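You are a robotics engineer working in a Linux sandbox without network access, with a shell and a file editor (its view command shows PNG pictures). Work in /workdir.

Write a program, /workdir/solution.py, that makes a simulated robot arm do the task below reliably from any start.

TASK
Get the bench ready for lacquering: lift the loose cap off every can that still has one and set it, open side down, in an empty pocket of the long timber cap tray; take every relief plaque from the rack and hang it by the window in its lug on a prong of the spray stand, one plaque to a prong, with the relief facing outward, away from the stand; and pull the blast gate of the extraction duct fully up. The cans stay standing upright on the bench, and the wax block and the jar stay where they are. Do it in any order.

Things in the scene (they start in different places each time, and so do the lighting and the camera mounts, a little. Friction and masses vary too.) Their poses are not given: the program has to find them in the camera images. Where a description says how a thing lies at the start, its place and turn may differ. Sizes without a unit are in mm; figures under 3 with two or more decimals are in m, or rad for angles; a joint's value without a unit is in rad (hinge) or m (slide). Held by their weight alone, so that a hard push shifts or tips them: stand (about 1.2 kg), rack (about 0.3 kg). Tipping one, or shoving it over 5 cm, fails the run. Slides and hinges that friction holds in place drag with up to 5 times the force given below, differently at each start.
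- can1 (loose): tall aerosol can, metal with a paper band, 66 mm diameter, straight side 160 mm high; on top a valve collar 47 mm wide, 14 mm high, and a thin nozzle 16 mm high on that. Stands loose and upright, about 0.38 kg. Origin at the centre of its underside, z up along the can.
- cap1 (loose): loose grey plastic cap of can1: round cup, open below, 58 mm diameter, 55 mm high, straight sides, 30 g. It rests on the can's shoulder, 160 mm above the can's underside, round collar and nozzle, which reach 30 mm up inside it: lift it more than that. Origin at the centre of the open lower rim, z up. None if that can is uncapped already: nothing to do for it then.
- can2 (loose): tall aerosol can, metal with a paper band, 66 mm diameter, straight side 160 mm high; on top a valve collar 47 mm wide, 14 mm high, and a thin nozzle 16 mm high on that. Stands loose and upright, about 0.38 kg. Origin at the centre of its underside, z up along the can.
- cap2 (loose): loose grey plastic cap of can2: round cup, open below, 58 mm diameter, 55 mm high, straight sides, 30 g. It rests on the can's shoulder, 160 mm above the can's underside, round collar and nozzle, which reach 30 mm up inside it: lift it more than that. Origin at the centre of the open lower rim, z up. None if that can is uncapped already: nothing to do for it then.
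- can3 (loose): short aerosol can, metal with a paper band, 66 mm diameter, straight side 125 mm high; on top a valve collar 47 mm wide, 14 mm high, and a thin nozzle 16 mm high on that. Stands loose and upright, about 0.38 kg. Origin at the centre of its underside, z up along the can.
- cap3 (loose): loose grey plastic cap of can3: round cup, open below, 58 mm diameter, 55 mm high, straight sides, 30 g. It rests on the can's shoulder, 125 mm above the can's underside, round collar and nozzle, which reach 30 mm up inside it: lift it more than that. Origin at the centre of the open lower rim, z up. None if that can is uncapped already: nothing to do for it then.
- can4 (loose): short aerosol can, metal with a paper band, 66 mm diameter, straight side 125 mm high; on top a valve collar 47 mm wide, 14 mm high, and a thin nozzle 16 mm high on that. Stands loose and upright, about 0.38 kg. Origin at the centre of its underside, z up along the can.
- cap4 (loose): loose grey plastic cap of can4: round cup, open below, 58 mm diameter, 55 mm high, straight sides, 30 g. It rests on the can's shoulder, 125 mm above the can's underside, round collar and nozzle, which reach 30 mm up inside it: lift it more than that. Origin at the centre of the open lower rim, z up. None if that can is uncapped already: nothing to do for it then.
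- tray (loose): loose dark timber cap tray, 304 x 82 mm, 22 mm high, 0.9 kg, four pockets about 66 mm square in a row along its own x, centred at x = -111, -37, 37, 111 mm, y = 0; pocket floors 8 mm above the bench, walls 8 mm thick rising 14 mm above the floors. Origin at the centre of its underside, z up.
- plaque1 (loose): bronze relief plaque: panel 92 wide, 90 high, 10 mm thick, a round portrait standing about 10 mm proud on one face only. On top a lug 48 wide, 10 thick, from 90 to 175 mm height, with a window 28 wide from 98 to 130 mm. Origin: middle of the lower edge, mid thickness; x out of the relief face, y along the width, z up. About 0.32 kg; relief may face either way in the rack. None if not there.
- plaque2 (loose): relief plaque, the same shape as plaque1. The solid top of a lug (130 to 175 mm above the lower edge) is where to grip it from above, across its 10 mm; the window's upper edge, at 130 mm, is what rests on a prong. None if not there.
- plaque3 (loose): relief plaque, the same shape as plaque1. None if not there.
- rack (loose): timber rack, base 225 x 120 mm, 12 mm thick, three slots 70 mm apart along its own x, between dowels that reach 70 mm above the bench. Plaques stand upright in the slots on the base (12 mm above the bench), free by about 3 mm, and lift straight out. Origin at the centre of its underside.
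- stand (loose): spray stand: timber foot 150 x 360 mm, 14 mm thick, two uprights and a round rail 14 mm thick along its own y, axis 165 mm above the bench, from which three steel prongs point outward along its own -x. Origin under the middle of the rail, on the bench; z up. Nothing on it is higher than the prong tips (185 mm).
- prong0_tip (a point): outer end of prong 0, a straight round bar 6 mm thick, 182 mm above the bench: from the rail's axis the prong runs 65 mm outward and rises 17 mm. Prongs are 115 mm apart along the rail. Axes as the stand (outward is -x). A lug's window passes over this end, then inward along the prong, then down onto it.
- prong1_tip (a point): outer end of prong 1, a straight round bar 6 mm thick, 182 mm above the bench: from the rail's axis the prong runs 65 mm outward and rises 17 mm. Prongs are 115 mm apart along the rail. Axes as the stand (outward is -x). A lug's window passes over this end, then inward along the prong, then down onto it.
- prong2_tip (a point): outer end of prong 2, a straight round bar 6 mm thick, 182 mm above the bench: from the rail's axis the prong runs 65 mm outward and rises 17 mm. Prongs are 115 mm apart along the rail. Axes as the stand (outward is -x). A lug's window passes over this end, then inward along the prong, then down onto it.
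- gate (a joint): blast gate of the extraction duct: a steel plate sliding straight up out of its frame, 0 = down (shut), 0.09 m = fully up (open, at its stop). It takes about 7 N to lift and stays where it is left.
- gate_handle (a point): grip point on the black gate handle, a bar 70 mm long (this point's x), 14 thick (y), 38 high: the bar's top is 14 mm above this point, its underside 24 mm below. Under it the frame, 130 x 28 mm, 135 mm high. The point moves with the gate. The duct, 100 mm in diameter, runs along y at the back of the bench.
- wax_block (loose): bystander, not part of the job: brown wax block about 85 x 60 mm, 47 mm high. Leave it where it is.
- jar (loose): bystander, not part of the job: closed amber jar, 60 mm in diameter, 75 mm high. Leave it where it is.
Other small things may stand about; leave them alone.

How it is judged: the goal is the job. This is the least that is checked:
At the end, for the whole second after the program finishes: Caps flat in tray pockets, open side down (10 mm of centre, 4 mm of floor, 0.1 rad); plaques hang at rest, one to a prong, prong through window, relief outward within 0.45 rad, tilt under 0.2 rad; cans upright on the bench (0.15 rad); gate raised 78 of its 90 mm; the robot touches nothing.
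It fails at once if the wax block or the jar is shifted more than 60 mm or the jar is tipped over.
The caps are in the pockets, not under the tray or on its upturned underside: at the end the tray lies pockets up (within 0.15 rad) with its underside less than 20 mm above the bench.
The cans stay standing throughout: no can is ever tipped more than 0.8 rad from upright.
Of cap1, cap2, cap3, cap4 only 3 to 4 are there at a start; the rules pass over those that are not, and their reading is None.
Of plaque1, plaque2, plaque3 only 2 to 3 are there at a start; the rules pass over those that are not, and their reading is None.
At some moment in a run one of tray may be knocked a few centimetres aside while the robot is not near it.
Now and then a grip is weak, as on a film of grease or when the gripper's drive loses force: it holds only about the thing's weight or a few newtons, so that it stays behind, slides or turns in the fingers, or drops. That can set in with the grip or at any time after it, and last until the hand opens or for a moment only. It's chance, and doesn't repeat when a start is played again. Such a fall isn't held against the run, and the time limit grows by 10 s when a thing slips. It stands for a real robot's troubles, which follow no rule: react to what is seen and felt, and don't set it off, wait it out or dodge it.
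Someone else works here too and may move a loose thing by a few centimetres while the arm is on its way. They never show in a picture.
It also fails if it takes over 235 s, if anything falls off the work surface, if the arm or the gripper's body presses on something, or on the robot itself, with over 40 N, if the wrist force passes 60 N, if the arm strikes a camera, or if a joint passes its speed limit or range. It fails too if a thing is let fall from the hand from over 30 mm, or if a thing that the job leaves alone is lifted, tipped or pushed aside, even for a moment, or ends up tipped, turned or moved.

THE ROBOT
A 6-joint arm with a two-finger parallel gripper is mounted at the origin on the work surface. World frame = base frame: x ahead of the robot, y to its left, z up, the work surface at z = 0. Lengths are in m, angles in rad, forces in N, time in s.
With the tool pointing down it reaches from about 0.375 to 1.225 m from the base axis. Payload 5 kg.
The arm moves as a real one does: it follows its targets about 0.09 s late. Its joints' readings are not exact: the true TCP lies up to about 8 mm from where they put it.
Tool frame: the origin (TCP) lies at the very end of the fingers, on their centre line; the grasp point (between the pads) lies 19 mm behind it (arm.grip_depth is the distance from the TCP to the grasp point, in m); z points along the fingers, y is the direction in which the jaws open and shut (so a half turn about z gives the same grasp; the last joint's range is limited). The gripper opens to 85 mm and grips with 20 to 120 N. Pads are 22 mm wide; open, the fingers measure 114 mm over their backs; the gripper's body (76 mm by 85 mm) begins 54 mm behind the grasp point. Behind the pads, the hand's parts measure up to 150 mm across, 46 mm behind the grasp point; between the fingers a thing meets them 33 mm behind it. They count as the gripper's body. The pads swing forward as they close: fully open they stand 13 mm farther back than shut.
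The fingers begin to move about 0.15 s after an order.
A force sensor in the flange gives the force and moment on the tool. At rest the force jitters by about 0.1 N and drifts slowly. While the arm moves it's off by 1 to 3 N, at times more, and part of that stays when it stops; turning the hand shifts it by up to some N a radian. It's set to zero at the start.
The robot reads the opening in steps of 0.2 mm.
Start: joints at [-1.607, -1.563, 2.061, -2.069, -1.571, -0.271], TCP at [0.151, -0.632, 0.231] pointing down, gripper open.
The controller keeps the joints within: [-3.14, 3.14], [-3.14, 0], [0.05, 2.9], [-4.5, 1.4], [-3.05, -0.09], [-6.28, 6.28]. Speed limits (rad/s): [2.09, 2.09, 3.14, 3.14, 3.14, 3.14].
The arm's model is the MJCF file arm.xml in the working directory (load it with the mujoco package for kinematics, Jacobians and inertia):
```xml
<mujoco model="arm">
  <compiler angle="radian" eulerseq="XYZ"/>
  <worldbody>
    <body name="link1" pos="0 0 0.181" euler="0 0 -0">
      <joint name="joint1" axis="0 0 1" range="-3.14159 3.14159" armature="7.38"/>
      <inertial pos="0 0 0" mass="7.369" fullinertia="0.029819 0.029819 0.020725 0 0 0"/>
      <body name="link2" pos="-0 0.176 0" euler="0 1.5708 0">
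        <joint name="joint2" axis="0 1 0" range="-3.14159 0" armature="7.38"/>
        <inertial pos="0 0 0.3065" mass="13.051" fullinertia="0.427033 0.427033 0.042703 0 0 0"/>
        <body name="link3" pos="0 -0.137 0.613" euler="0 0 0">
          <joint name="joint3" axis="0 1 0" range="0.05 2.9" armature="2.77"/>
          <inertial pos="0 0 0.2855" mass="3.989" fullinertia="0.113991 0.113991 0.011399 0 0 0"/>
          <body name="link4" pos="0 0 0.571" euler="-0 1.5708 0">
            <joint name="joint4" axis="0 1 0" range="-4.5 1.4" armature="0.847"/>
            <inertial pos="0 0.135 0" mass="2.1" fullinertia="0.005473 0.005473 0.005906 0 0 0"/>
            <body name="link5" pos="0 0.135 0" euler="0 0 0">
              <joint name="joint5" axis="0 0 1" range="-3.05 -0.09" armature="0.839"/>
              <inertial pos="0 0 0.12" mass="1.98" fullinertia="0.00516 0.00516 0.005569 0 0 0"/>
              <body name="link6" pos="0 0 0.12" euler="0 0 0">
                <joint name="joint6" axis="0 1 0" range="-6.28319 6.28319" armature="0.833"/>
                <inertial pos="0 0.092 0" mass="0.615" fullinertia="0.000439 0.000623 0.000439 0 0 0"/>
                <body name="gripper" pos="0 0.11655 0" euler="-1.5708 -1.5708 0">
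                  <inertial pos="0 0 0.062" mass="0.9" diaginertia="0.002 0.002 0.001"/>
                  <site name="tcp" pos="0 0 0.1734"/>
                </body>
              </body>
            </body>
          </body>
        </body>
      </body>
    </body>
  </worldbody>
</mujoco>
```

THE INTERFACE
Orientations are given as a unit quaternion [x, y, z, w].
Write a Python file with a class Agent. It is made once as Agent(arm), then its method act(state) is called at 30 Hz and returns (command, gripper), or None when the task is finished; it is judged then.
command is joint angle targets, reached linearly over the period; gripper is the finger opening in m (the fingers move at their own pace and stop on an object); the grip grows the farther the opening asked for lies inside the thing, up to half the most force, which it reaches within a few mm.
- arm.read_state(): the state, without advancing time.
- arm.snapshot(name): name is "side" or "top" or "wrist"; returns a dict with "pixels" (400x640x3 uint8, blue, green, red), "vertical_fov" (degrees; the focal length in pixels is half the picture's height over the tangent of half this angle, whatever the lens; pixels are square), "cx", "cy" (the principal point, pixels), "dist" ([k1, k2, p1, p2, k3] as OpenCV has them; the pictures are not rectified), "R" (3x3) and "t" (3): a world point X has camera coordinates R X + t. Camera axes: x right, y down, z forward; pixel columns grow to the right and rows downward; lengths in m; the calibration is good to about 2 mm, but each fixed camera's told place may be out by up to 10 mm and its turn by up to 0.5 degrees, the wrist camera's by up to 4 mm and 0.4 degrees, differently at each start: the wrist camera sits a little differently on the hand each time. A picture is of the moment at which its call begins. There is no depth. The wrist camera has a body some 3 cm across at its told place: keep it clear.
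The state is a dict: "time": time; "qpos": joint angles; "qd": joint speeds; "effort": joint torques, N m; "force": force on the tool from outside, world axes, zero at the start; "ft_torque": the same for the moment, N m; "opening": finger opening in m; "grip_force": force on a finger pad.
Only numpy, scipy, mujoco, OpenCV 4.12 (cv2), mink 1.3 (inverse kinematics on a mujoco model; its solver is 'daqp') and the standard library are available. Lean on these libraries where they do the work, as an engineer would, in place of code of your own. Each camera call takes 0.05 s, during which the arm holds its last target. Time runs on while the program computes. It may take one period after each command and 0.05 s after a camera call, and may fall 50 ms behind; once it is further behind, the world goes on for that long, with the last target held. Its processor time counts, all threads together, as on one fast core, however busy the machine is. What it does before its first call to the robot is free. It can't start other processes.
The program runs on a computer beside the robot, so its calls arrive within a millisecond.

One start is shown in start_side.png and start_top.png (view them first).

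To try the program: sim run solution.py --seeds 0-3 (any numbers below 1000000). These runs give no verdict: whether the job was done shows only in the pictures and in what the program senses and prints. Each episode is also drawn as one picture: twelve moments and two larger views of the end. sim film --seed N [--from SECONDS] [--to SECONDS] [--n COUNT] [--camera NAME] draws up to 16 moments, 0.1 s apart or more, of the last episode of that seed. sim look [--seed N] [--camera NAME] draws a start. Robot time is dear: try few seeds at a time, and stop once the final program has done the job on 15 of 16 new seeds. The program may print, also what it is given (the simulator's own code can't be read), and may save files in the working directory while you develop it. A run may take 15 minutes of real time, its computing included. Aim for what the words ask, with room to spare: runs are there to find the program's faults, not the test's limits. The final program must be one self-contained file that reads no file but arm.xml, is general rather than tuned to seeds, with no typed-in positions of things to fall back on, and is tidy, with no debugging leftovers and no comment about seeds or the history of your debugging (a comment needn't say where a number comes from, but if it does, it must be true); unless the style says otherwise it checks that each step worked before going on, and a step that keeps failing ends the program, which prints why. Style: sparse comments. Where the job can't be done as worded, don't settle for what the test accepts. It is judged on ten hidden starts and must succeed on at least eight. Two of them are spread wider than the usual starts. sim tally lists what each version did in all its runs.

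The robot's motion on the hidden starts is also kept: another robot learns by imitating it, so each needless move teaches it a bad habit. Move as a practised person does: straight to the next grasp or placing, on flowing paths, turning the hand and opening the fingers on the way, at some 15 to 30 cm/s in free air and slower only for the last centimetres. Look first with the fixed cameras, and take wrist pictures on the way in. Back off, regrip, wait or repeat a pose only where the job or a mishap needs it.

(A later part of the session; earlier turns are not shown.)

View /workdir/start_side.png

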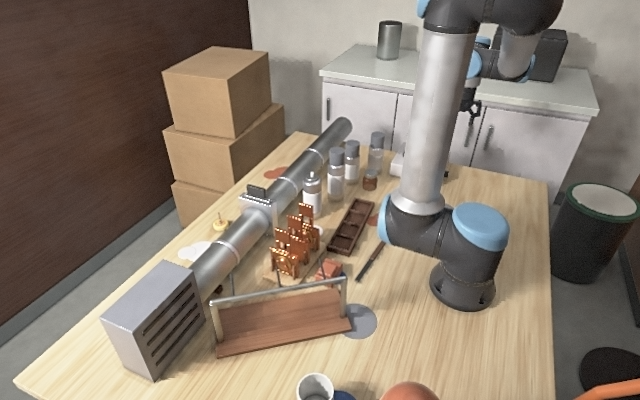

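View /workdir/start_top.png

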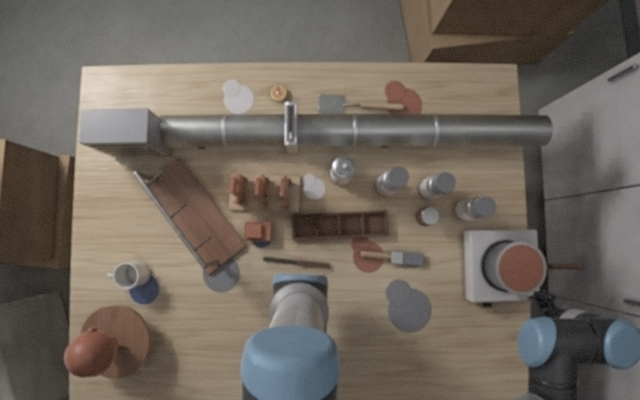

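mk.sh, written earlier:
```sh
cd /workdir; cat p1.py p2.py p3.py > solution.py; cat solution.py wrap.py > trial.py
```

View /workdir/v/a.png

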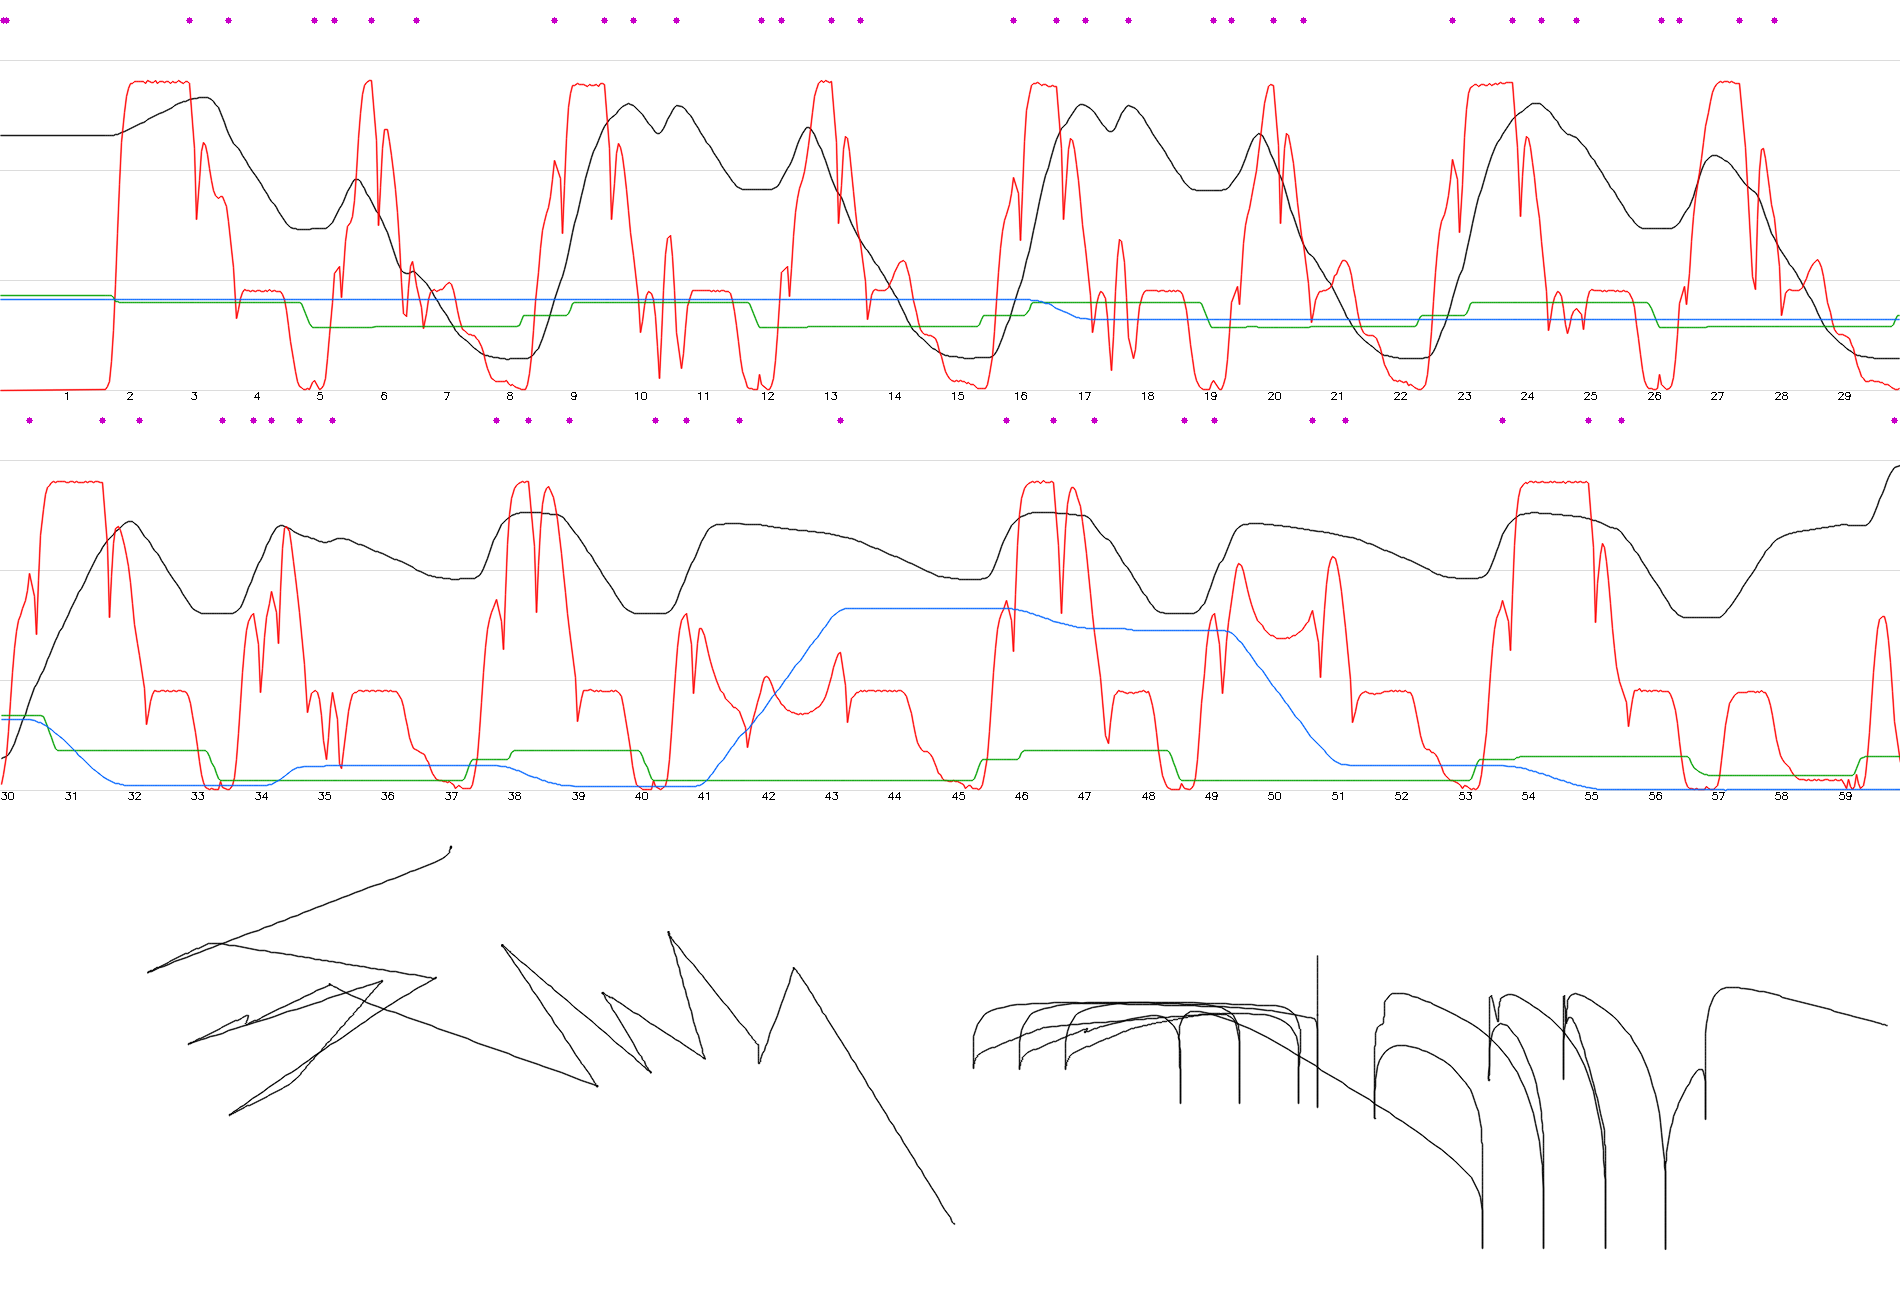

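```bash
cd /workdir && sh mk.sh; wc -l p?.py; cat p1.py
```

```bash
cd /workdir && cat p2.py p3.py
```

```bash
cd /workdir && sed -n 1,420p p4.py
```

```bash
cd /workdir && sed -n '421,$p' p4.py; cat wrap.py; cat mk.sh
```

```text
  486 p1.py
  183 p2.py
  137 p3.py
  854 p4.py
 1660 total
"""Uncaps the cans, hangs the plaques and opens the blast gate.

Things are found by fitting their known outlines to the pictures: roughly with
the fixed cameras, then closely with the wrist camera on the way in.
"""
import itertools
from collections import Counter, deque
from dataclasses import dataclass
from functools import cached_property

import cv2
import mink
import mujoco
import numpy as np
from scipy.linalg import eigvalsh
from scipy.ndimage import map_coordinates
from scipy.optimize import linear_sum_assignment
from scipy.spatial.distance import cdist
from scipy.spatial.transform import Rotation
from scipy.special import expit

cv2.setNumThreads(1)

DT = 1 / 30
STEP = 0.002  # spacing of the points along a model's edges
UP = np.array([0.0, 0.0, 1.0])
CAN_HEIGHTS = (0.125, 0.160)
CAP_HEIGHT = 0.055
POCKETS = (-0.111, -0.037, 0.037, 0.111)
POCKET_FLOOR = 0.008
RACK_FLOOR = 0.012
SLOT_PITCH = 0.070
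PLAQUE_HEIGHT = 0.175
PRONGS = (-0.115, 0.0, 0.115)
HANDLE_SHUT, HANDLE_OPEN = 0.174, 0.264  # height of the handle's top

ARM_FILE = 'arm.xml'
JOINT_SPEEDS = (2.09, 2.09, 3.14, 3.14, 3.14, 3.14)
FREE_SPEED, LIFT_SPEED, NEAR_SPEED, CREEP_SPEED = 0.28, 0.16, 0.09, 0.008
CAP_DEPTH, LUG_DEPTH, HANDLE_DEPTH = 0.036, 0.030, 0.030  # fingertips below the top of the thing
CAP_OPENING, CAP_RELEASE, LUG_OPENING = 0.080, 0.068, 0.036
LIGHT_GRIP, FIRM_GRIP = 20.0, 55.0  # a light grip lets a jammed cap slide

# How far a fit may stray in x, y, z and in turning about them.
ROUND = (0.01, 0.01, 0.003, 0, 0, 0)
FLAT = (0.01, 0.01, 0.001, 0, 0, 0.05)
LEANING = (0.01, 0.01, 0.001, 0.005, 0.02, 0.05)
SURE, ENOUGH = 0.6, 0.45  # qualities of fit


class Mishap(Exception):
    """A step went wrong and can be tried again."""


class NotSeen(Mishap):
    pass


class Failure(Exception):
    """The job cannot go on."""


# ---------------------------------------------------------------- geometry

def frame(xyz=(0, 0, 0), yaw=0.0):
    c, s = np.cos(yaw), np.sin(yaw)
    T = np.eye(4)
    T[:2, :2] = [[c, -s], [s, c]]
    T[:3, 3] = xyz
    return T


def twist(d):
    T = frame(d[:3])
    T[:3, :3] = Rotation.from_rotvec(d[3:]).as_matrix()
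    return T


PADS = frame((0, 0, -0.019))  # the grasp point in the tool frame


def tool_frame(pose):
    """From (x, y, z, heading of the tool's x, pitch about the jaws' axis); no pitch points down."""
    return frame(pose[:3], pose[3]) @ twist((0, 0, 0, 0, pose[4], 0)) @ np.diag([1.0, -1.0, -1.0, 1.0])


def apply(T, points):
    return np.asarray(points) @ T[:3, :3].T + T[:3, 3]


def heading(T):
    return np.arctan2(T[1, 0], T[0, 0])


def wrap(angle, period=2 * np.pi):
    return (angle + period / 2) % period - period / 2


def unit(v):
    return v / (np.linalg.norm(v, axis=-1, keepdims=True) + 1e-12)


def grid(*axes):
    return np.stack(np.meshgrid(*axes, indexing='ij'), -1).reshape(-1, len(axes)).astype(float)


def span(half, step):
    n = round(half / step)
    return np.arange(-n, n + 1) * step


def circle(radius, n):
    a = np.arange(n) * 2 * np.pi / n
    return radius * np.c_[np.cos(a), np.sin(a), np.zeros(n)]


def border(x, y, z):
    return np.vstack([grid(span(x - 15, 15), (-y, y), [z]), grid((-x, x), span(y - 5, 10), [z])])


def along(a, b, step):
    n = max(2, round(np.linalg.norm(b - a) / step))
    return a + (b - a) * ((np.arange(n) + 0.5) / n)[:, None], np.tile(unit(b - a), (n, 1))


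class Shape:
    """Boxes (x0, x1, y0, y1, z0, z1), rods (end, end, radius) and coloured patches, in mm."""

    def __init__(self, boxes=(), rods=(), patches=None, rims=False, weight=None):
        self.weight = weight
        self.boxes = np.reshape(boxes, (-1, 3, 2)) / 1000
        self.rods = [(np.array(a) / 1000, np.array(b) / 1000, r / 1000) for a, b, r in rods]
        self.patches = {k: np.array(v) / 1000 for k, v in (patches or {}).items()}
        edges = [(np.zeros((0, 3)), np.zeros((0, 3)))] + list(self.box_edges())
        for a, b, r in self.rods if rims else ():
            ring = circle(r, round(2 * np.pi * r / STEP))
            edges += [(ring + end, unit(np.cross(UP, ring))) for end in (a, b)]
        self.points, self.tangents = map(np.vstack, zip(*edges))

    def inside(self, p):
        return ((p[:, None] > self.boxes[..., 0]) & (p[:, None] < self.boxes[..., 1])).all(2).any(1)

    def box_edges(self):
        for box, k, i, j in itertools.product(self.boxes, range(3), (0, 1), (0, 1)):
            u, v = (k + 1) % 3, (k + 2) % 3
            ends = box.T.copy()
            ends[:, u], ends[:, v] = box[u, i], box[v, j]
            p, t = along(*ends, STEP)
            du, dv = np.eye(3)[u] * (i - 0.5) * 1e-3, np.eye(3)[v] * (j - 0.5) * 1e-3
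            sharp = ~(self.inside(p + du - dv) | self.inside(p - du + dv) | self.inside(p + du + dv))
            yield p[sharp], t[sharp]

    def outline(self, eye):
        edges = [(self.points, self.tangents)]
        for a, b, r in self.rods:
            axis = unit(b - a)
            out = eye - a - axis * ((eye - a) @ axis)
            c = min(r / (np.linalg.norm(out) + 1e-9), 1.0)
            side = np.cross(axis, unit(out)) * np.sqrt(1 - c * c)
            p, t = along(a, b, STEP)
            edges += [(p + r * (c * unit(out) + s * side), t) for s in (-1, 1)]
        return map(np.vstack, zip(*edges))

    def mjcf(self):
        def text(*v):
            return ' '.join(map(str, np.hstack(v)))
        geoms = [f'<geom type="box" pos="{text(b.mean(1))}" size="{text(np.ptp(b, axis=1) / 2)}"/>'
                 for b in self.boxes]
        geoms += [f'<geom type="cylinder" fromto="{text(a, b)}" size="{r}"/>' for a, b, r in self.rods]
        return '<body mocap="true">' + ''.join(geoms) + '</body>'


# A can's origin is at its shoulder, like its cap's; a short can's model sinks into the bench.
CAN = Shape(rods=[((0, 0, -160), (0, 0, 0), 33), ((0, 0, 0), (0, 0, 14), 23.5), ((0, 0, 14), (0, 0, 30), 6)],
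            patches={'grey': np.vstack([circle(33, 8) + (0, 0, z) for z in (-45, -70, -95)]),
                     'shiny': np.vstack([circle(r, 10) + (0, 0, z) for r, z in ((7, 14), (15, 14), (33, 0), (33, -25))])}, rims=True)
CAP = Shape(rods=[((0, 0, 0), (0, 0, 55), 29)], rims=True,
            patches={'plain': np.vstack([circle(5, 5), circle(12, 9), circle(20, 14)]) + (0, 0, 55)})
JAR = Shape(rods=[((0, 0, 0), (0, 0, 62), 30), ((0, 0, 62), (0, 0, 75), 26)], rims=True,
            patches={'grey': circle(16, 8) + (0, 0, 75), 'dark': circle(30, 16) + (0, 0, 35)})
TRAY = Shape(boxes=[(-152, 152, -41, 41, 0, 8), (-152, 152, -41, -33, 8, 22), (-152, 152, 33, 41, 8, 22)] +
             [(x - 4, x + 4, -33, 33, 8, 22) for x in (-148, -74, 0, 74, 148)],
             patches={'brown': np.vstack([border(152 - d, 41 - d, 22) for d in (1.5, 4)]),
                      'warm': grid(np.ravel([x + span(10, 10) for x in (-111, -37, 37, 111)]), (-10, 10), [8]),
                      'bare': np.vstack([border(152 + d, 41 + d, 0) for d in (2, 5, 9)])}, weight=0.6)
PLAQUE = Shape(boxes=[(-5, 5, -46, 46, 0, 90), (-5, 5, -24, 24, 90, 98), (-5, 5, -24, -14, 98, 130),
                      (-5, 5, 14, 24, 98, 130), (-5, 5, -24, 24, 130, 175)],
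               patches={'bronze': np.vstack([grid([0], span(20, 8), [175]), grid([0], (-40, -32, 32, 40), [90]),
                                             grid((-5, 5), (-16, 0, 16), (140, 160)),
                                             grid((-5, 5), (-36, 0, 36), [80])])})
FOOT = Shape(boxes=[(-105, 45, -180, 180, 0, 14)],
             patches={'timber': grid((-95, -55, -15, 35), span(168, 42), [14])})
RAIL = Shape(rods=[((0, -168, 165), (0, 168, 165), 7)] + [((0, y, 165), (-65, y, 182), 3) for y in (-115, 0, 115)],
             patches={'grey': grid([0], span(150, 15), [172])})
FRAME = Shape(boxes=[(-65, 65, -17, -11, 0, 135), (-65, 65, 11, 17, 0, 135),
                     (-65, -55, -11, 11, 0, 135), (55, 65, -11, 11, 0, 135)],
              patches={'grey': grid((-60, -50, 50, 60), (-14, 14), [135])})
HANDLE = Shape(boxes=[(-34.3, 34.3, -6.6, 6.6, -38, 0)],
               patches={'black': grid(span(30, 6), (-2, 2), [0])})
DUCT = Shape(rods=[((0, -700, 62), (0, 700, 62), 50)])
UPPER_ARM = Shape(rods=[((0, 0, -60), (0, 0, 660), 70)])
PALM = Shape(boxes=[(-29, 29, -43, 43, -135, -80)])
FINGER = Shape(boxes=[(-13, 13, 0, 9, -40, 1.5), (-10, 10, 2, 16, -40, -8), (-16, 16, 2, 42, -75, -36)])


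class Thing:
    def __init__(self, shape):
        self.shape = shape
        self.pose = None
        self.loose = False  # moves with its group, but with too much play to lend it an outline

    @property
    def position(self):
        return self.pose[:3, 3]


def pad_setback(opening):
    return 0.057 - np.sqrt(0.057 ** 2 - (opening / 2 - 0.005) ** 2)


# ------------------------------------------------------------------ vision

class View:
    def __init__(self, shot, bench=None):
        self.pixels = shot['pixels']
        self.height, self.width = self.pixels.shape[:2]
        self.focal = self.height / 2 / np.tan(np.radians(shot['vertical_fov']) / 2)
        self.centre = np.array([shot['cx'], shot['cy']])
        self.dist = shot['dist']
        self.extrinsic = frame(shot['t'])
        self.extrinsic[:3, :3] = shot['R']
        self.maps = {}
        self.bench = self.bench_tone() if bench is None else bench

    def bench_tone(self):
        uv = self.project(grid(span(0.9, 0.02) + 0.9, span(0.9, 0.02), [0]))
        red, yellow = (self.sample(t, uv[self.contains(uv)][None])[0] for t in self.tones[:2])
        wood = (yellow > 0.07) & (red < 0.22)
        return float(np.median(red[wood])), float(np.median(yellow[wood]))

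    @property
    def eye(self):
        return -self.extrinsic[:3, :3].T @ self.extrinsic[:3, 3]

    def project(self, points):
        p = apply(self.extrinsic.astype(points.dtype), points)
        depth = np.maximum(p[..., 2], 1e-3)
        x, y = p[..., 0] / depth, p[..., 1] / depth
        k1, k2, p1, p2, k3 = map(float, self.dist)
        r = np.minimum(x * x + y * y, 2.0)
        gain = 1 + r * (k1 + r * (k2 + r * k3)) + 2 * p1 * y + 2 * p2 * x
        return (np.stack([x * gain + p2 * r, y * gain + p1 * r], -1) * float(self.focal)
                + self.centre.astype(points.dtype))

    def normals(self, points, tangents):
        uv = self.project(points)
        d = self.project(points + 1e-3 * tangents) - uv
        return uv, unit(d)[:, ::-1] * (-1, 1)

    def contains(self, uv, border=4):
        return ((uv > border) & (uv < (self.width - border, self.height - border))).all(-1)

    @staticmethod
    def sample(image, uv):
        return cv2.remap(image, np.asarray(uv, np.float32), None, cv2.INTER_LINEAR)

    @cached_property
    def image(self):
        image = cv2.GaussianBlur(self.pixels.astype(np.float32), (0, 0), 0.7)
        return image * np.float32(130 / np.percentile(image[::8, ::8, 1], 65))

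    @cached_property
    def tones(self):
        blue, green, red = cv2.split(cv2.log(self.image + 4))
        return red - green, green - blue, green - np.float32(np.log(130))

    @cached_property
    def tensor(self):
        """Edge strength, and its direction as a doubled angle."""
        gx, gy = (cv2.Sobel(self.image, cv2.CV_32F, *d, scale=1 / 8) for d in ((1, 0), (0, 1)))
        mix = np.array([[1, -0.5, 0], [0, 0.6, 0], [0, -0.5, 1], [1.5, -1.5, 0]], np.float32)
        gx, gy = cv2.transform(gx, mix), cv2.transform(gy, mix)
        xx, yy, xy = (cv2.transform(m, np.ones((1, 4), np.float32)) for m in (gx * gx, gy * gy, gx * gy))
        return xx + yy, xx - yy, 2 * xy

    def edge_map(self, blur):
        if blur not in self.maps:
            power, c, s = self.tensor
            self.maps[blur] = cv2.GaussianBlur(cv2.merge([c / (power + 15), s / (power + 15)]), (0, 0), blur)
        return self.maps[blur]

    def colour(self, name):
        if name not in self.maps:
            red, yellow, light = self.tones
            warmth, redder = (red + yellow) / sum(self.bench), red - self.bench[0]
            rules = {
                'grey': lambda: (0.55 - warmth) * 10,
                'dull': lambda: (0.22 - light) * 30,
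                'warm': lambda: (warmth - 0.55) * 10,
                'plain': lambda: np.minimum((0.55 - warmth) * 10, (12 - self.tensor[0]) / 4),
                'shiny': lambda: np.minimum((0.55 - warmth) * 10, (self.tensor[0] - 12) / 4),
                'wood': lambda: np.minimum(1.5 - np.abs(redder) * 40, (0.4 - np.abs(warmth - 1)) * 10),
                'brown': lambda: (redder - yellow + self.bench[1] - 0.09) * 50,
                'bare': lambda: (yellow - self.bench[1] - redder + 0.09) * 50,
                'dark': lambda: np.minimum((-0.4 - light) * 10, (warmth - 0.45) * 10),
                'black': lambda: np.minimum((-0.2 - light) * 8, (0.8 - warmth) * 6),
                'timber': lambda: np.minimum((redder - 0.055) * 50, (light + 0.9) * 10),
                'bronze': lambda: (redder - 0.15) * 25,
            }
            self.maps[name] = expit(rules[name]())
        return self.maps[name]


class Scene:
    """What is known of the bench, with ray casting to tell which outlines a camera can see."""

    def __init__(self):
        self.cans = [Thing(CAN) for _ in range(4)]
        self.caps = [Thing(CAP) for _ in range(4)]
        self.next_best_can = None
        self.plaques = [Thing(PLAQUE) for _ in range(3)]
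        self.tray, self.jar = Thing(TRAY), Thing(JAR)
        self.rail, self.foot = Thing(RAIL), Thing(FOOT)
        self.frame, self.handle, self.duct = Thing(FRAME), Thing(HANDLE), Thing(DUCT)
        self.upper_arm = Thing(UPPER_ARM)
        self.hand = [Thing(PALM), Thing(FINGER), Thing(FINGER)]
        self.things = [*self.cans, *self.caps, *self.plaques, self.tray, self.jar, self.rail, self.foot,
                       self.frame, self.handle, self.duct, self.upper_arm, *self.hand]
        bodies = ''.join(t.shape.mjcf() for t in self.things)
        self.model = mujoco.MjModel.from_xml_string(f'<mujoco><worldbody>{bodies}</worldbody></mujoco>')
        self.data = mujoco.MjData(self.model)

    def place_hand(self, tool, opening):
        self.hand[0].pose = tool
        for finger, yaw in zip(self.hand[1:], (0, np.pi)):
            finger.pose = tool @ frame(yaw=yaw) @ frame((0, opening / 2, -pad_setback(opening)))

    def visible(self, view, points):
        for i, thing in enumerate(self.things):
            pose = frame((0, 0, -9)) if thing.pose is None else thing.pose
            self.data.mocap_pos[i] = pose[:3, 3]
            mujoco.mju_mat2Quat(self.data.mocap_quat[i], pose[:3, :3].ravel())
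        mujoco.mj_kinematics(self.model, self.data)
        seen = view.contains(view.project(points)) & (points[:, 2] > -0.008)
        rays = points[seen] - view.eye
        n = len(rays)
        if n:
            hit = np.zeros(n)
            mujoco.mj_multiRay(self.model, self.data, view.eye, unit(rays).ravel(), None, True, -1,
                               np.zeros(n, np.int32), hit, None, n, 3.0)
            seen[seen] = (hit < 0) | (hit > np.linalg.norm(rays, axis=1) - 0.003)
        return seen

    def outline(self, group, view, spacing=3.5):
        """Visible edge points and their tangents, in the frame of the group's first thing."""
        points, tangents = [], []
        for thing in [group[0]] + [thing for thing in group[1:] if not thing.loose]:
            p, t = thing.shape.outline(apply(np.linalg.inv(thing.pose), view.eye))
            points.append(apply(thing.pose, p))
            tangents.append(t @ thing.pose[:3, :3].T)
        points, tangents = np.vstack(points), np.vstack(tangents)
        length = np.linalg.norm(view.project(points + STEP * tangents) - view.project(points), axis=1)
        keep = np.diff(np.minimum(length / spacing, 1).cumsum().astype(int), prepend=0) > 0
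        keep[keep] = self.visible(view, points[keep])
        home = np.linalg.inv(group[0].pose)
        return apply(home, points[keep]), tangents[keep] @ home[:3, :3].T

    def patches(self, group, view, budget):
        """Colour maps, visible points and weights; a thing with a weight of its own gets it for each patch."""
        found = []
        for thing in group:
            for name, patch in thing.shape.patches.items():
                patch = apply(thing.pose, patch)
                patch = patch[self.visible(view, patch)]
                if len(patch):
                    patch = apply(np.linalg.inv(group[0].pose), patch[::1 + 3 * len(patch) // budget])
                    found.append((view.colour(name), patch, thing.shape.weight))
        shared = sum(not weight for _, _, weight in found)
        return [(image, patch, weight or 0.5 / shared) for image, patch, weight in found]

    def score(self, group, view, offsets, blur=1.5, budget=120):
        """Edge and colour agreement for each (x, y, z, yaw) offset of the group."""
        pose = group[0].pose
        points, tangents = self.outline(group, view)
        total = np.zeros(len(offsets))
        if len(points) < 10:
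            return total
        every = max(1, round(len(points) / budget))
        points, tangents = points[::every], tangents[::every]
        patches = self.patches(group, view, budget)
        for yaw in np.unique(offsets[:, 3]):
            rows = offsets[:, 3] == yaw
            turned = pose @ frame(yaw=yaw)
            shift = (offsets[rows, :3] @ pose[:3, :3].T)[:, None].astype(np.float32)
            world = apply(turned, points)
            normal = view.normals(world, tangents @ turned[:3, :3].T)[1]
            rarity = (normal @ np.linalg.inv(normal.T @ normal / len(normal) + 0.05 * np.eye(2)) * normal).sum(1)
            nx, ny = normal.T * np.sqrt(rarity / rarity.sum())
            edge = view.sample(view.edge_map(blur), view.project(world.astype(np.float32) + shift))
            total[rows] = edge[..., 0] @ (nx * nx - ny * ny) + edge[..., 1] @ (2 * nx * ny)
            for image, patch, weight in patches:
                uv = view.project(apply(turned, patch).astype(np.float32) + shift)
                total[rows] += weight * view.sample(image, uv).mean(1)
        return total

    @staticmethod
    def move(group, pose):
        change = pose @ np.linalg.inv(group[0].pose)
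        for thing in group:
            thing.pose = change @ thing.pose

    def ground(self, group, height):
        self.move(group, frame((height - group[0].position[2]) * UP) @ group[0].pose)

    def search(self, group, views, offsets, blur=1.5):
        total = sum(self.score(group, view, offsets, blur) for view in views)
        best = offsets[total.argmax()]
        self.move(group, group[0].pose @ frame(best[:3], best[3]))
        return total.max() / len(views)

    def register(self, group, view):
        """Shift a fixed camera so that it agrees with what is known of this group."""
        pose = group[0].pose
        self.search(group, [view], grid(span(0.03, 0.003), span(0.03, 0.003), [0], [0]))
        view.extrinsic = view.extrinsic @ frame(group[0].position - pose[:3, 3])
        self.move(group, pose)

    def refine(self, group, view, slack, reaches=(6, 3, 2, 2)):
        """Pull the group onto the picture's edges; returns how well it then matches, 0 to 1."""
        points, tangents = self.outline(group, view)
        if len(points) < 20:
            return 0.0
        pose, quality = align(view, group[0].pose, points, tangents, slack, reaches)
        self.move(group, pose)
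        return quality


def align(view, start, points, tangents, slack, reaches):
    """Robust fit of edge points to a picture; slack is the prior spread of each of the six freedoms.

    The quality blends the matched share of the outline with that share in its worst direction.
    """
    free = np.flatnonzero(slack)
    prior = np.diag(10.0 / np.asarray(slack, float)[free] ** 2)
    shift = np.zeros(6)
    for reach in reaches:
        pose = start @ twist(shift)
        uv, normal = view.normals(apply(pose, points), tangents @ pose[:3, :3].T)
        steps = span(reach + 1, 0.5)
        profile = view.sample(view.image, uv[:, None] + normal[:, None] * steps[:, None])
        slope = profile[:, 2:] - profile[:, :-2]
        slope = np.sqrt(slope.mean(2) ** 2 + 16 * slope.var(2))
        middle = slope[:, 1:-1]
        peaks = (middle >= slope[:, :-2]) & (middle > slope[:, 2:])
        merit = peaks * middle / (middle + 8) * np.exp(-0.5 * (steps[2:-2] / reach) ** 2)
        rows, k = np.arange(len(points)), merit.argmax(1) + 1
        before, peak, after = slope[rows, k - 1], slope[rows, k], slope[rows, k + 1]
        gap = steps[k + 1] + 0.25 * np.clip((after - before) / (2 * peak - before - after + 1e-6), -1, 1)
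        strength = peaks.any(1) * peak ** 2 / (peak ** 2 + 9)
        nudged = np.array([apply(start @ twist(shift + 1e-4 * np.eye(6)[i]), points) for i in free])
        jac = ((view.project(nudged) - uv) * normal).sum(2).T / 1e-4
        d = np.zeros(len(free))
        for scale in np.geomspace(1.5 * reach, reach / 2.5, 6):
            weighted = jac.T * (strength / (1 + ((gap - jac @ d) / scale) ** 2) ** 2)
            d = np.linalg.solve(weighted @ jac + prior, weighted @ gap - prior @ shift[free])
        shift[free] += d
    matched = strength * (np.abs(gap - jac @ d) < 1.3)
    worst = eigvalsh((normal.T * matched) @ normal, normal.T @ normal + 4 * np.eye(2))[0]
    return start @ twist(shift), float(np.sqrt(max(worst, 0) * matched.mean()))


def wrist_correction(view, tool, opening):
    """Shift, in the tool frame, that brings the modelled fingertips onto the pictured ones."""
    y, z = opening / 2, -pad_setback(opening)
    edges = []
    for s in (-1, 1):
        corners = np.array([(0.011, s * (y + 0.007), z), (0.011, s * y, z),
                            (-0.011, s * y, z), (-0.011, s * y, z - 0.02)])
        edges += [along(a, b, 0.001) for a, b in zip(corners, corners[1:])]
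    points, tangents = map(np.vstack, zip(*edges))
    nx, ny = view.normals(apply(tool, points), tangents @ tool[:3, :3].T)[1].T
    shifts = grid(*[span(0.007, 0.001)] * 3)
    edge = view.sample(view.edge_map(1.5), view.project(apply(tool, points + shifts[:, None])))
    best = shifts[(edge[..., 0] @ (nx * nx - ny * ny) + edge[..., 1] @ (2 * nx * ny)).argmax()]
    pose, quality = align(view, tool @ frame(best), points, tangents, (0.005, 0.005, 0.005, 0, 0, 0), (3, 2, 2))
    return np.linalg.inv(tool) @ pose, quality
```

```text


class Survey:
    """Rough poses of everything on the bench, from the two fixed cameras."""

    def __init__(self, scene, top, side):
        self.scene, self.top, self.side = scene, top, side
        self.views = top, side
        xs, ys = np.arange(0.1, 1.1, 0.005), span(0.9, 0.005)
        self.floor = grid(xs, ys, [0]).reshape(len(xs), len(ys), 3)
        wood = cv2.morphologyEx(np.uint8(self.tint(top, 'wood', self.floor) > 0.5), cv2.MORPH_OPEN, np.ones((7, 7)))
        _, labels, stats, _ = cv2.connectedComponentsWithStats(wood)
        large = 1 + np.flatnonzero(stats[1:, cv2.CC_STAT_AREA] > 0.08 * wood.sum())
        hull = cv2.convexHull(cv2.findNonZero(np.uint8(np.isin(labels, large))))
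        bench = cv2.erode(cv2.fillConvexPoly(np.zeros_like(wood), hull, 1), np.ones((19, 19))) > 0
        self.bench = bench & (np.linalg.norm(self.floor, axis=2) > 0.3)

    @staticmethod
    def tint(view, colour, points):
        return map_coordinates(view.colour(colour), np.moveaxis(view.project(points), -1, 0)[::-1], order=1)

    def spots(self, z, *tests):
        """Places at height z that pass every test (view, colour, offset from the place)."""
        spots = self.floor[self.bench] + z * UP
        for view, colour, offset in tests:
            spots = spots[self.tint(view, colour, spots + offset) > 0.2]
        return spots

    def before_duct(self, spots):
        return spots[apply(np.linalg.inv(self.scene.duct.pose), spots)[:, 0] < -0.065]

    def slab(self, views, colour, z, size, yaws):
        """Frame of the rectangle of this size and colour that stands out best."""
        image = np.mean([self.tint(view, colour, self.floor + z * UP) for view in views], 0)
        axis = span(max(size) / 2 + 0.05, 0.005)
        cells = grid(axis, axis, [0])
        options = []
        for yaw in yaws:
            outside = (np.abs(apply(frame(yaw=-yaw), cells)[:, :2]) - np.array(size) / 2).max(1)
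            core, border = outside < 0, (outside > 0) & (outside < 0.02)
            kernel = np.float32(core / core.sum() - 0.7 * border / border.sum()).reshape(len(axis), -1)
            match = cv2.filter2D(image, -1, kernel, borderType=cv2.BORDER_CONSTANT)[self.bench]
            options.append((match.max(), frame(self.floor[self.bench][match.argmax()], yaw)))
        return best_of(options)

    def scan(self, group, spots, yaws=(0.0,)):
        """Rows (x, y, z, yaw, score) for the group standing at each of the spots."""
        rows = [np.zeros((0, 5))]
        tiles, member = np.unique(np.round(spots[:, :2] / 0.15), axis=0, return_inverse=True)
        for tile, yaw in itertools.product(range(len(tiles)), yaws):
            here = spots[member.ravel() == tile]
            self.scene.move(group, frame(here.mean(0), yaw))
            offsets = np.c_[apply(np.linalg.inv(group[0].pose), here), np.zeros(len(here))]
            scores = np.dot((0.6, 0.4), [self.scene.score(group, view, offsets, 1.0, 80) for view in self.views])
            rows.append(np.c_[here, np.full(len(here), yaw), scores])
        return np.vstack(rows)

    def settle(self, group, rows, name):
        if not len(rows):
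            raise Failure(f'the {name} is not to be seen')
        best = rows[rows[:, 4].argmax()]
        self.scene.move(group, frame(best[:3], best[3]))
        return best[4]

    def polish(self, group, pose):
        for thing in group:
            thing.pose = pose
        nearby = grid(span(0.012, 0.004), span(0.012, 0.004), [0], span(0.06, 0.03))
        score = self.scene.search(group, [self.top], nearby)
        self.scene.refine(group, self.top, (0.01, 0.01, 0, 0, 0, 0.05), (2, 2))
        return score, group[0].pose

    def everything(self):
        scene = self.scene
        half_turn = np.arange(0, np.pi, np.pi / 24)
        self.polish([scene.tray], self.slab([self.top], 'dark', 0.02, (0.304, 0.082), half_turn))
        foot = self.slab(self.views, 'timber', 0.014, (0.15, 0.36), half_turn)
        stand, origin = [scene.rail, scene.foot], frame((-FOOT.boxes[0, 0].mean(), 0, 0))
        scene.move(stand, best_of([self.polish(stand, foot @ frame(yaw=yaw) @ origin) for yaw in (0, np.pi)]))
        scene.register(stand, self.side)
        self.gate()
        self.plaques()
        scene.register([scene.tray], self.side)
        self.cans()
        self.jar()

    def gate(self):
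        scene = self.scene
        duct = self.slab([self.top], 'grey', 0.062, (0.1, 0.9), span(0.06, 0.02))
        height = HANDLE_SHUT + 0.012
        spots = self.spots(height, (self.top, 'grey', 0))
        spots = spots[np.abs(apply(np.linalg.inv(duct), spots)[:, 0]) < 0.02]
        scene.handle.pose, scene.frame.pose = frame(height * UP), frame()
        group = [scene.handle, scene.frame]
        self.settle(group, self.scan(group, spots, [heading(duct)]), 'gate')
        scene.duct.pose = scene.frame.pose

    def plaques(self):
        scene, first = self.scene, self.scene.plaques[0]
        first.pose = frame()
        spots = self.spots(RACK_FLOOR, (self.side, 'bronze', 0.155 * UP), (self.top, 'timber', 0.17 * UP),
                           (self.top, 'timber', 0.08 * UP))
        rows = self.scan([first], self.before_duct(spots), np.arange(0, np.pi, np.pi / 10))
        standard = self.settle([first], rows, 'rack')
        scene.search([first], self.views, grid(span(0.004, 0.002), span(0.006, 0.003), [0], span(0.16, 0.04)), 1.0)
        offsets = grid(span(0.009, 0.003), span(0.021, 0.003), [0], span(0.08, 0.08))
        taken = [0]
        for plaque in scene.plaques[1:]:
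            options = []
            for slot in set(range(max(taken) - 2, min(taken) + 3)) - set(taken):
                plaque.pose = first.pose @ frame((slot * SLOT_PITCH, 0, 0))
                score = scene.search([plaque], self.views, offsets, 1.0)
                options.append((score, (score, slot, plaque.pose)))
            score, slot, plaque.pose = best_of(options)
            taken.append(slot)
            if score < 0.65 * standard:
                plaque.pose = None
                break

    @staticmethod
    def peaks(rows):
        for _ in range(7):
            if len(rows):
                best = rows[rows[:, 4].argmax(), :3]
                rows = rows[np.linalg.norm(rows[:, :2] - best[:2], axis=1) > 0.04]
                yield best

    def match(self, group, position, heights):
        """Stand a round thing at a place and score it; what other things hide of it counts neither way."""
        for thing in group:
            thing.pose = frame(position)
        total = 0
        for view, weight in zip(self.views, (0.6, 0.4)):
            near = position + 0.035 * unit((view.eye - position) * (1, 1, 0))
            seen = self.scene.visible(view, near + np.outer(np.linspace(*heights, 9), UP)).mean() ** 0.5
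            score = self.scene.score(group, view, grid(span(0.003, 0.003), span(0.006, 0.003), [0], [0]), 1.0).max()
            total += weight * (seen * score + (1 - seen) * 0.55)
        return total

    def can_candidates(self):
        scene = self.scene
        can, cap = scene.cans[0], scene.caps[0]
        for height, capped in itertools.product(CAN_HEIGHTS, (True, False)):
            can.pose = cap.pose = None
            lid = (CAP_HEIGHT if capped else 0.014) * UP
            tests = [(self.top, 'grey', -0.06 * UP), (self.side, 'grey', lid)] + [(self.top, 'dull', lid)] * capped
            spots = self.spots(height, *tests, *[(self.top, 'grey', lid + offset) for offset in circle(0.015, 4)])
            spots = spots[self.side.contains(self.side.project(spots * (1, 1, 0)))]
            spots = spots[scene.visible(self.side, spots + 0.06 * UP)]
            can.pose, cap.pose = frame(), frame() if capped else None
            for position in self.peaks(self.scan([can, cap][:1 + capped], self.before_duct(spots))):
                yield position, capped

    def cans(self):
        """Places the cans one by one, best first, so that each hides what lies behind it from the rest."""
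        scene = self.scene
        candidates = list(self.can_candidates())

        def match(position, capped):
            cap.pose = None
            return self.match([can, cap][:1 + capped], position, (-0.11, 0.05))

        for can, cap in zip(scene.cans, scene.caps):
            if not candidates:
                raise Failure('a can is not to be seen')
            candidates.sort(key=lambda candidate: -match(*candidate))
            match(*candidates[0])
            candidates = [c for c in candidates if np.linalg.norm((c[0] - can.position)[:2]) > 0.06]
        scene.next_best_can = frame(candidates[0][0]) if candidates else None

    def jar(self):
        jar = self.scene.jar
        jar.pose = frame()
        spots = self.spots(0, *[(self.top, 'grey', 0.075 * UP + offset) for offset in circle(0.012, 4)])
        spots = spots[cdist(spots[:, :2], [can.position[:2] for can in self.scene.cans]).min(1) > 0.06]
        spots = spots[self.tint(self.top, 'grey', spots[:, None] + circle(0.045, 12) + 0.075 * UP).mean(1) < 0.5]
        options = [(self.match([jar], position, (0.01, 0.075)), jar.pose)
                   for position in self.peaks(self.scan([jar], self.before_duct(spots)))]
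        jar.pose = best_of(options) if options else None


def best_of(options):
    return max(options, key=lambda option: option[0])[1]


# ------------------------------------------------------------------ motion

class Mover:
    """Leads a point along queued waypoints, smooths it and turns it into joint targets."""

    WINDOW = np.hanning(11)[1:-1] / np.hanning(11).sum()
    TURN_RATE = 1.7

    def __init__(self):
        self.model = mujoco.MjModel.from_xml_path(ARM_FILE)
        self.data = mujoco.MjData(self.model)
        self.configuration = mink.Configuration(self.model)
        self.task = mink.FrameTask('tcp', 'site', position_cost=1.0, orientation_cost=1.0)
        self.limits = [mink.ConfigurationLimit(self.model),
                       mink.VelocityLimit(self.model, {f'joint{i + 1}': 0.8 * v for i, v in enumerate(JOINT_SPEEDS)})]
        self.queue = deque()
        self.lead = self.trail = None

    def frames(self, qpos):
        """The tool's and the upper arm's frames."""
        self.data.qpos[:] = qpos
        mujoco.mj_kinematics(self.model, self.data)
        frames = []
        for part in (self.data.site('tcp'), self.data.body('link2')):
            frames.append(frame(part.xpos))
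            frames[-1][:3, :3] = part.xmat.reshape(3, 3)
        return frames

    def start(self, qpos):
        self.configuration.update(qpos)
        tool = self.frames(qpos)[0]
        self.halt(np.r_[tool[:3, 3], heading(tool), 0.0])

    def halt(self, pose):
        self.queue.clear()
        self.lead = pose.copy()
        self.trail = deque([self.lead] * len(self.WINDOW), len(self.WINDOW))

    def give(self, shift):
        """Move the whole of the planned motion sideways."""
        shift = np.r_[shift, 0, 0, 0]
        self.lead = self.lead + shift
        self.trail = deque([pose + shift for pose in self.trail], len(self.WINDOW))
        self.queue = deque((pose + shift, speed) for pose, speed in self.queue)

    def add(self, pose, speed):
        self.queue.append((np.array(pose, float), speed))

    @property
    def target(self):
        return self.WINDOW @ np.array(self.trail)

    @property
    def resting(self):
        return not self.queue and np.abs(self.target - self.lead).max() < 1e-4

    def step(self):
        time = DT
        while self.queue and time > 0:
            pose, speed = self.queue[0]
            gap = pose - self.lead
            needed = max(np.linalg.norm(gap[:3]) / speed, abs(gap[3]) / self.TURN_RATE, abs(gap[4]) / 0.8)
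            self.lead = self.queue.popleft()[0] if needed <= time else self.lead + gap * time / needed
            time -= needed
        self.trail.append(self.lead)
        self.task.set_target(mink.SE3.from_matrix(tool_frame(self.target)))
        velocity = mink.solve_ik(self.configuration, [self.task], DT, 'daqp', damping=1e-8, limits=self.limits)
        self.configuration.integrate_inplace(velocity, DT)
        return self.configuration.q


def hand_columns(opening):
    """The hand as upright columns: tool x, y and z of each one's foot, and its radius."""
    w = opening / 2
    side = [(0, w + 0.004, 0, 0.011), (0, w + 0.008, -0.025, 0.012), (0, w + 0.019, -0.052, 0.014),
            (0, 0.057, -0.085, 0.014), (0, 0.022, -0.052, 0.021)]
    return np.array(side + [(x, -y, z, r) for x, y, z, r in side] +
                    [(0, 0, -0.073, 0.044), (0.074, 0.014, -0.122, 0.024), (0, 0, -0.17, 0.05)])


def gaps(poses, columns, obstacles):
    """Per pose, column and obstacle: the sideways gap, and the rise that would clear the top.

    An obstacle is an upright wall with round ends: (x0, y0, x1, y1, radius, top).
    """
    turn = Rotation.from_euler('ZYX', np.c_[poses[:, 3:], np.full(len(poses), np.pi)]).as_matrix()
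    feet = np.einsum('pij,cj->pci', turn, columns[:, :3]) + poses[:, None, :3]
    offset, run = feet[:, :, None, :2] - obstacles[:, :2], obstacles[:, 2:4] - obstacles[:, :2]
    t = np.clip((offset * run).sum(-1) / ((run * run).sum(-1) + 1e-12), 0, 1)
    sideways = np.linalg.norm(offset - t[..., None] * run, axis=-1) - obstacles[:, 4] - columns[:, 3, None]
    return sideways, obstacles[:, 5] - feet[:, :, None, 2]


def clearance(poses, columns, obstacles):
    sideways, rise = gaps(poses, columns, obstacles)
    return np.where(rise > -0.008, sideways, 1.0).min((1, 2))


def arch(start, end, columns, obstacles, leave, arrive, margin=0.016):
    """The shortest rounded path over the obstacles, rising and falling by at least leave and arrive."""
    def between(s):
        poses = start + s[:, None] * (end - start)
        u = np.clip(s / 0.9, 0, 1)[:, None]
        poses[:, 3:] = start[3:] + (0.5 * u + 0.5 * u * u * (3 - 2 * u)) * (end - start)[3:]
        return poses

    s = (1 - np.cos(np.linspace(0, np.pi, 41))) / 2
    line = between(s)
    sideways, rise = gaps(line, columns, obstacles)
    wanted = np.full(sideways.shape[1:], margin)
    for i in (0, -1):
        wanted = np.where(rise[i] > -margin, np.minimum(wanted, 0.8 * sideways[i] - 0.002), wanted)
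    floor = line[:, 2] + np.where(sideways < wanted, rise + margin, -1).max((1, 2))
    floor[[0, -1]] = -1

    run = np.linalg.norm((end - start)[:2]) + 1e-6
    lifts = np.r_[np.arange(0, 0.1, 0.02), np.arange(0.1, 0.36, 0.03)]
    a, b, radius = grid(leave + lifts, arrive + lifts, (0.02, 0.05, 0.15)).T[..., None]
    z0, z1, f = start[2] + a, end[2] + b, np.minimum(0.5, radius / run)
    u, v = np.sqrt(np.minimum(s / f, 1)), np.sqrt(np.minimum((1 - s) / f, 1))
    z = z0 + (z1 - z0) * s - np.minimum(a, radius) * (1 - u) ** 2 - np.minimum(b, radius) * (1 - v) ** 2
    length = np.hypot(np.diff(z), run * np.diff(s)).sum(1) + z[:, 0] - start[2] + z[:, -1] - end[2]
    line[:, 2] = z[(length + 100 * np.maximum(floor - z, 0).max(1)).argmin()]
    return np.vstack([line, end])


def lifted(pose, height):
    return pose + np.r_[0, 0, height, 0, 0]


def from_above(pose, depth):
    """Where to slow down, where to wait if still unsure, and the pose itself."""
    return lifted(pose, depth + 0.04), lifted(pose, depth + 0.005), pose
```

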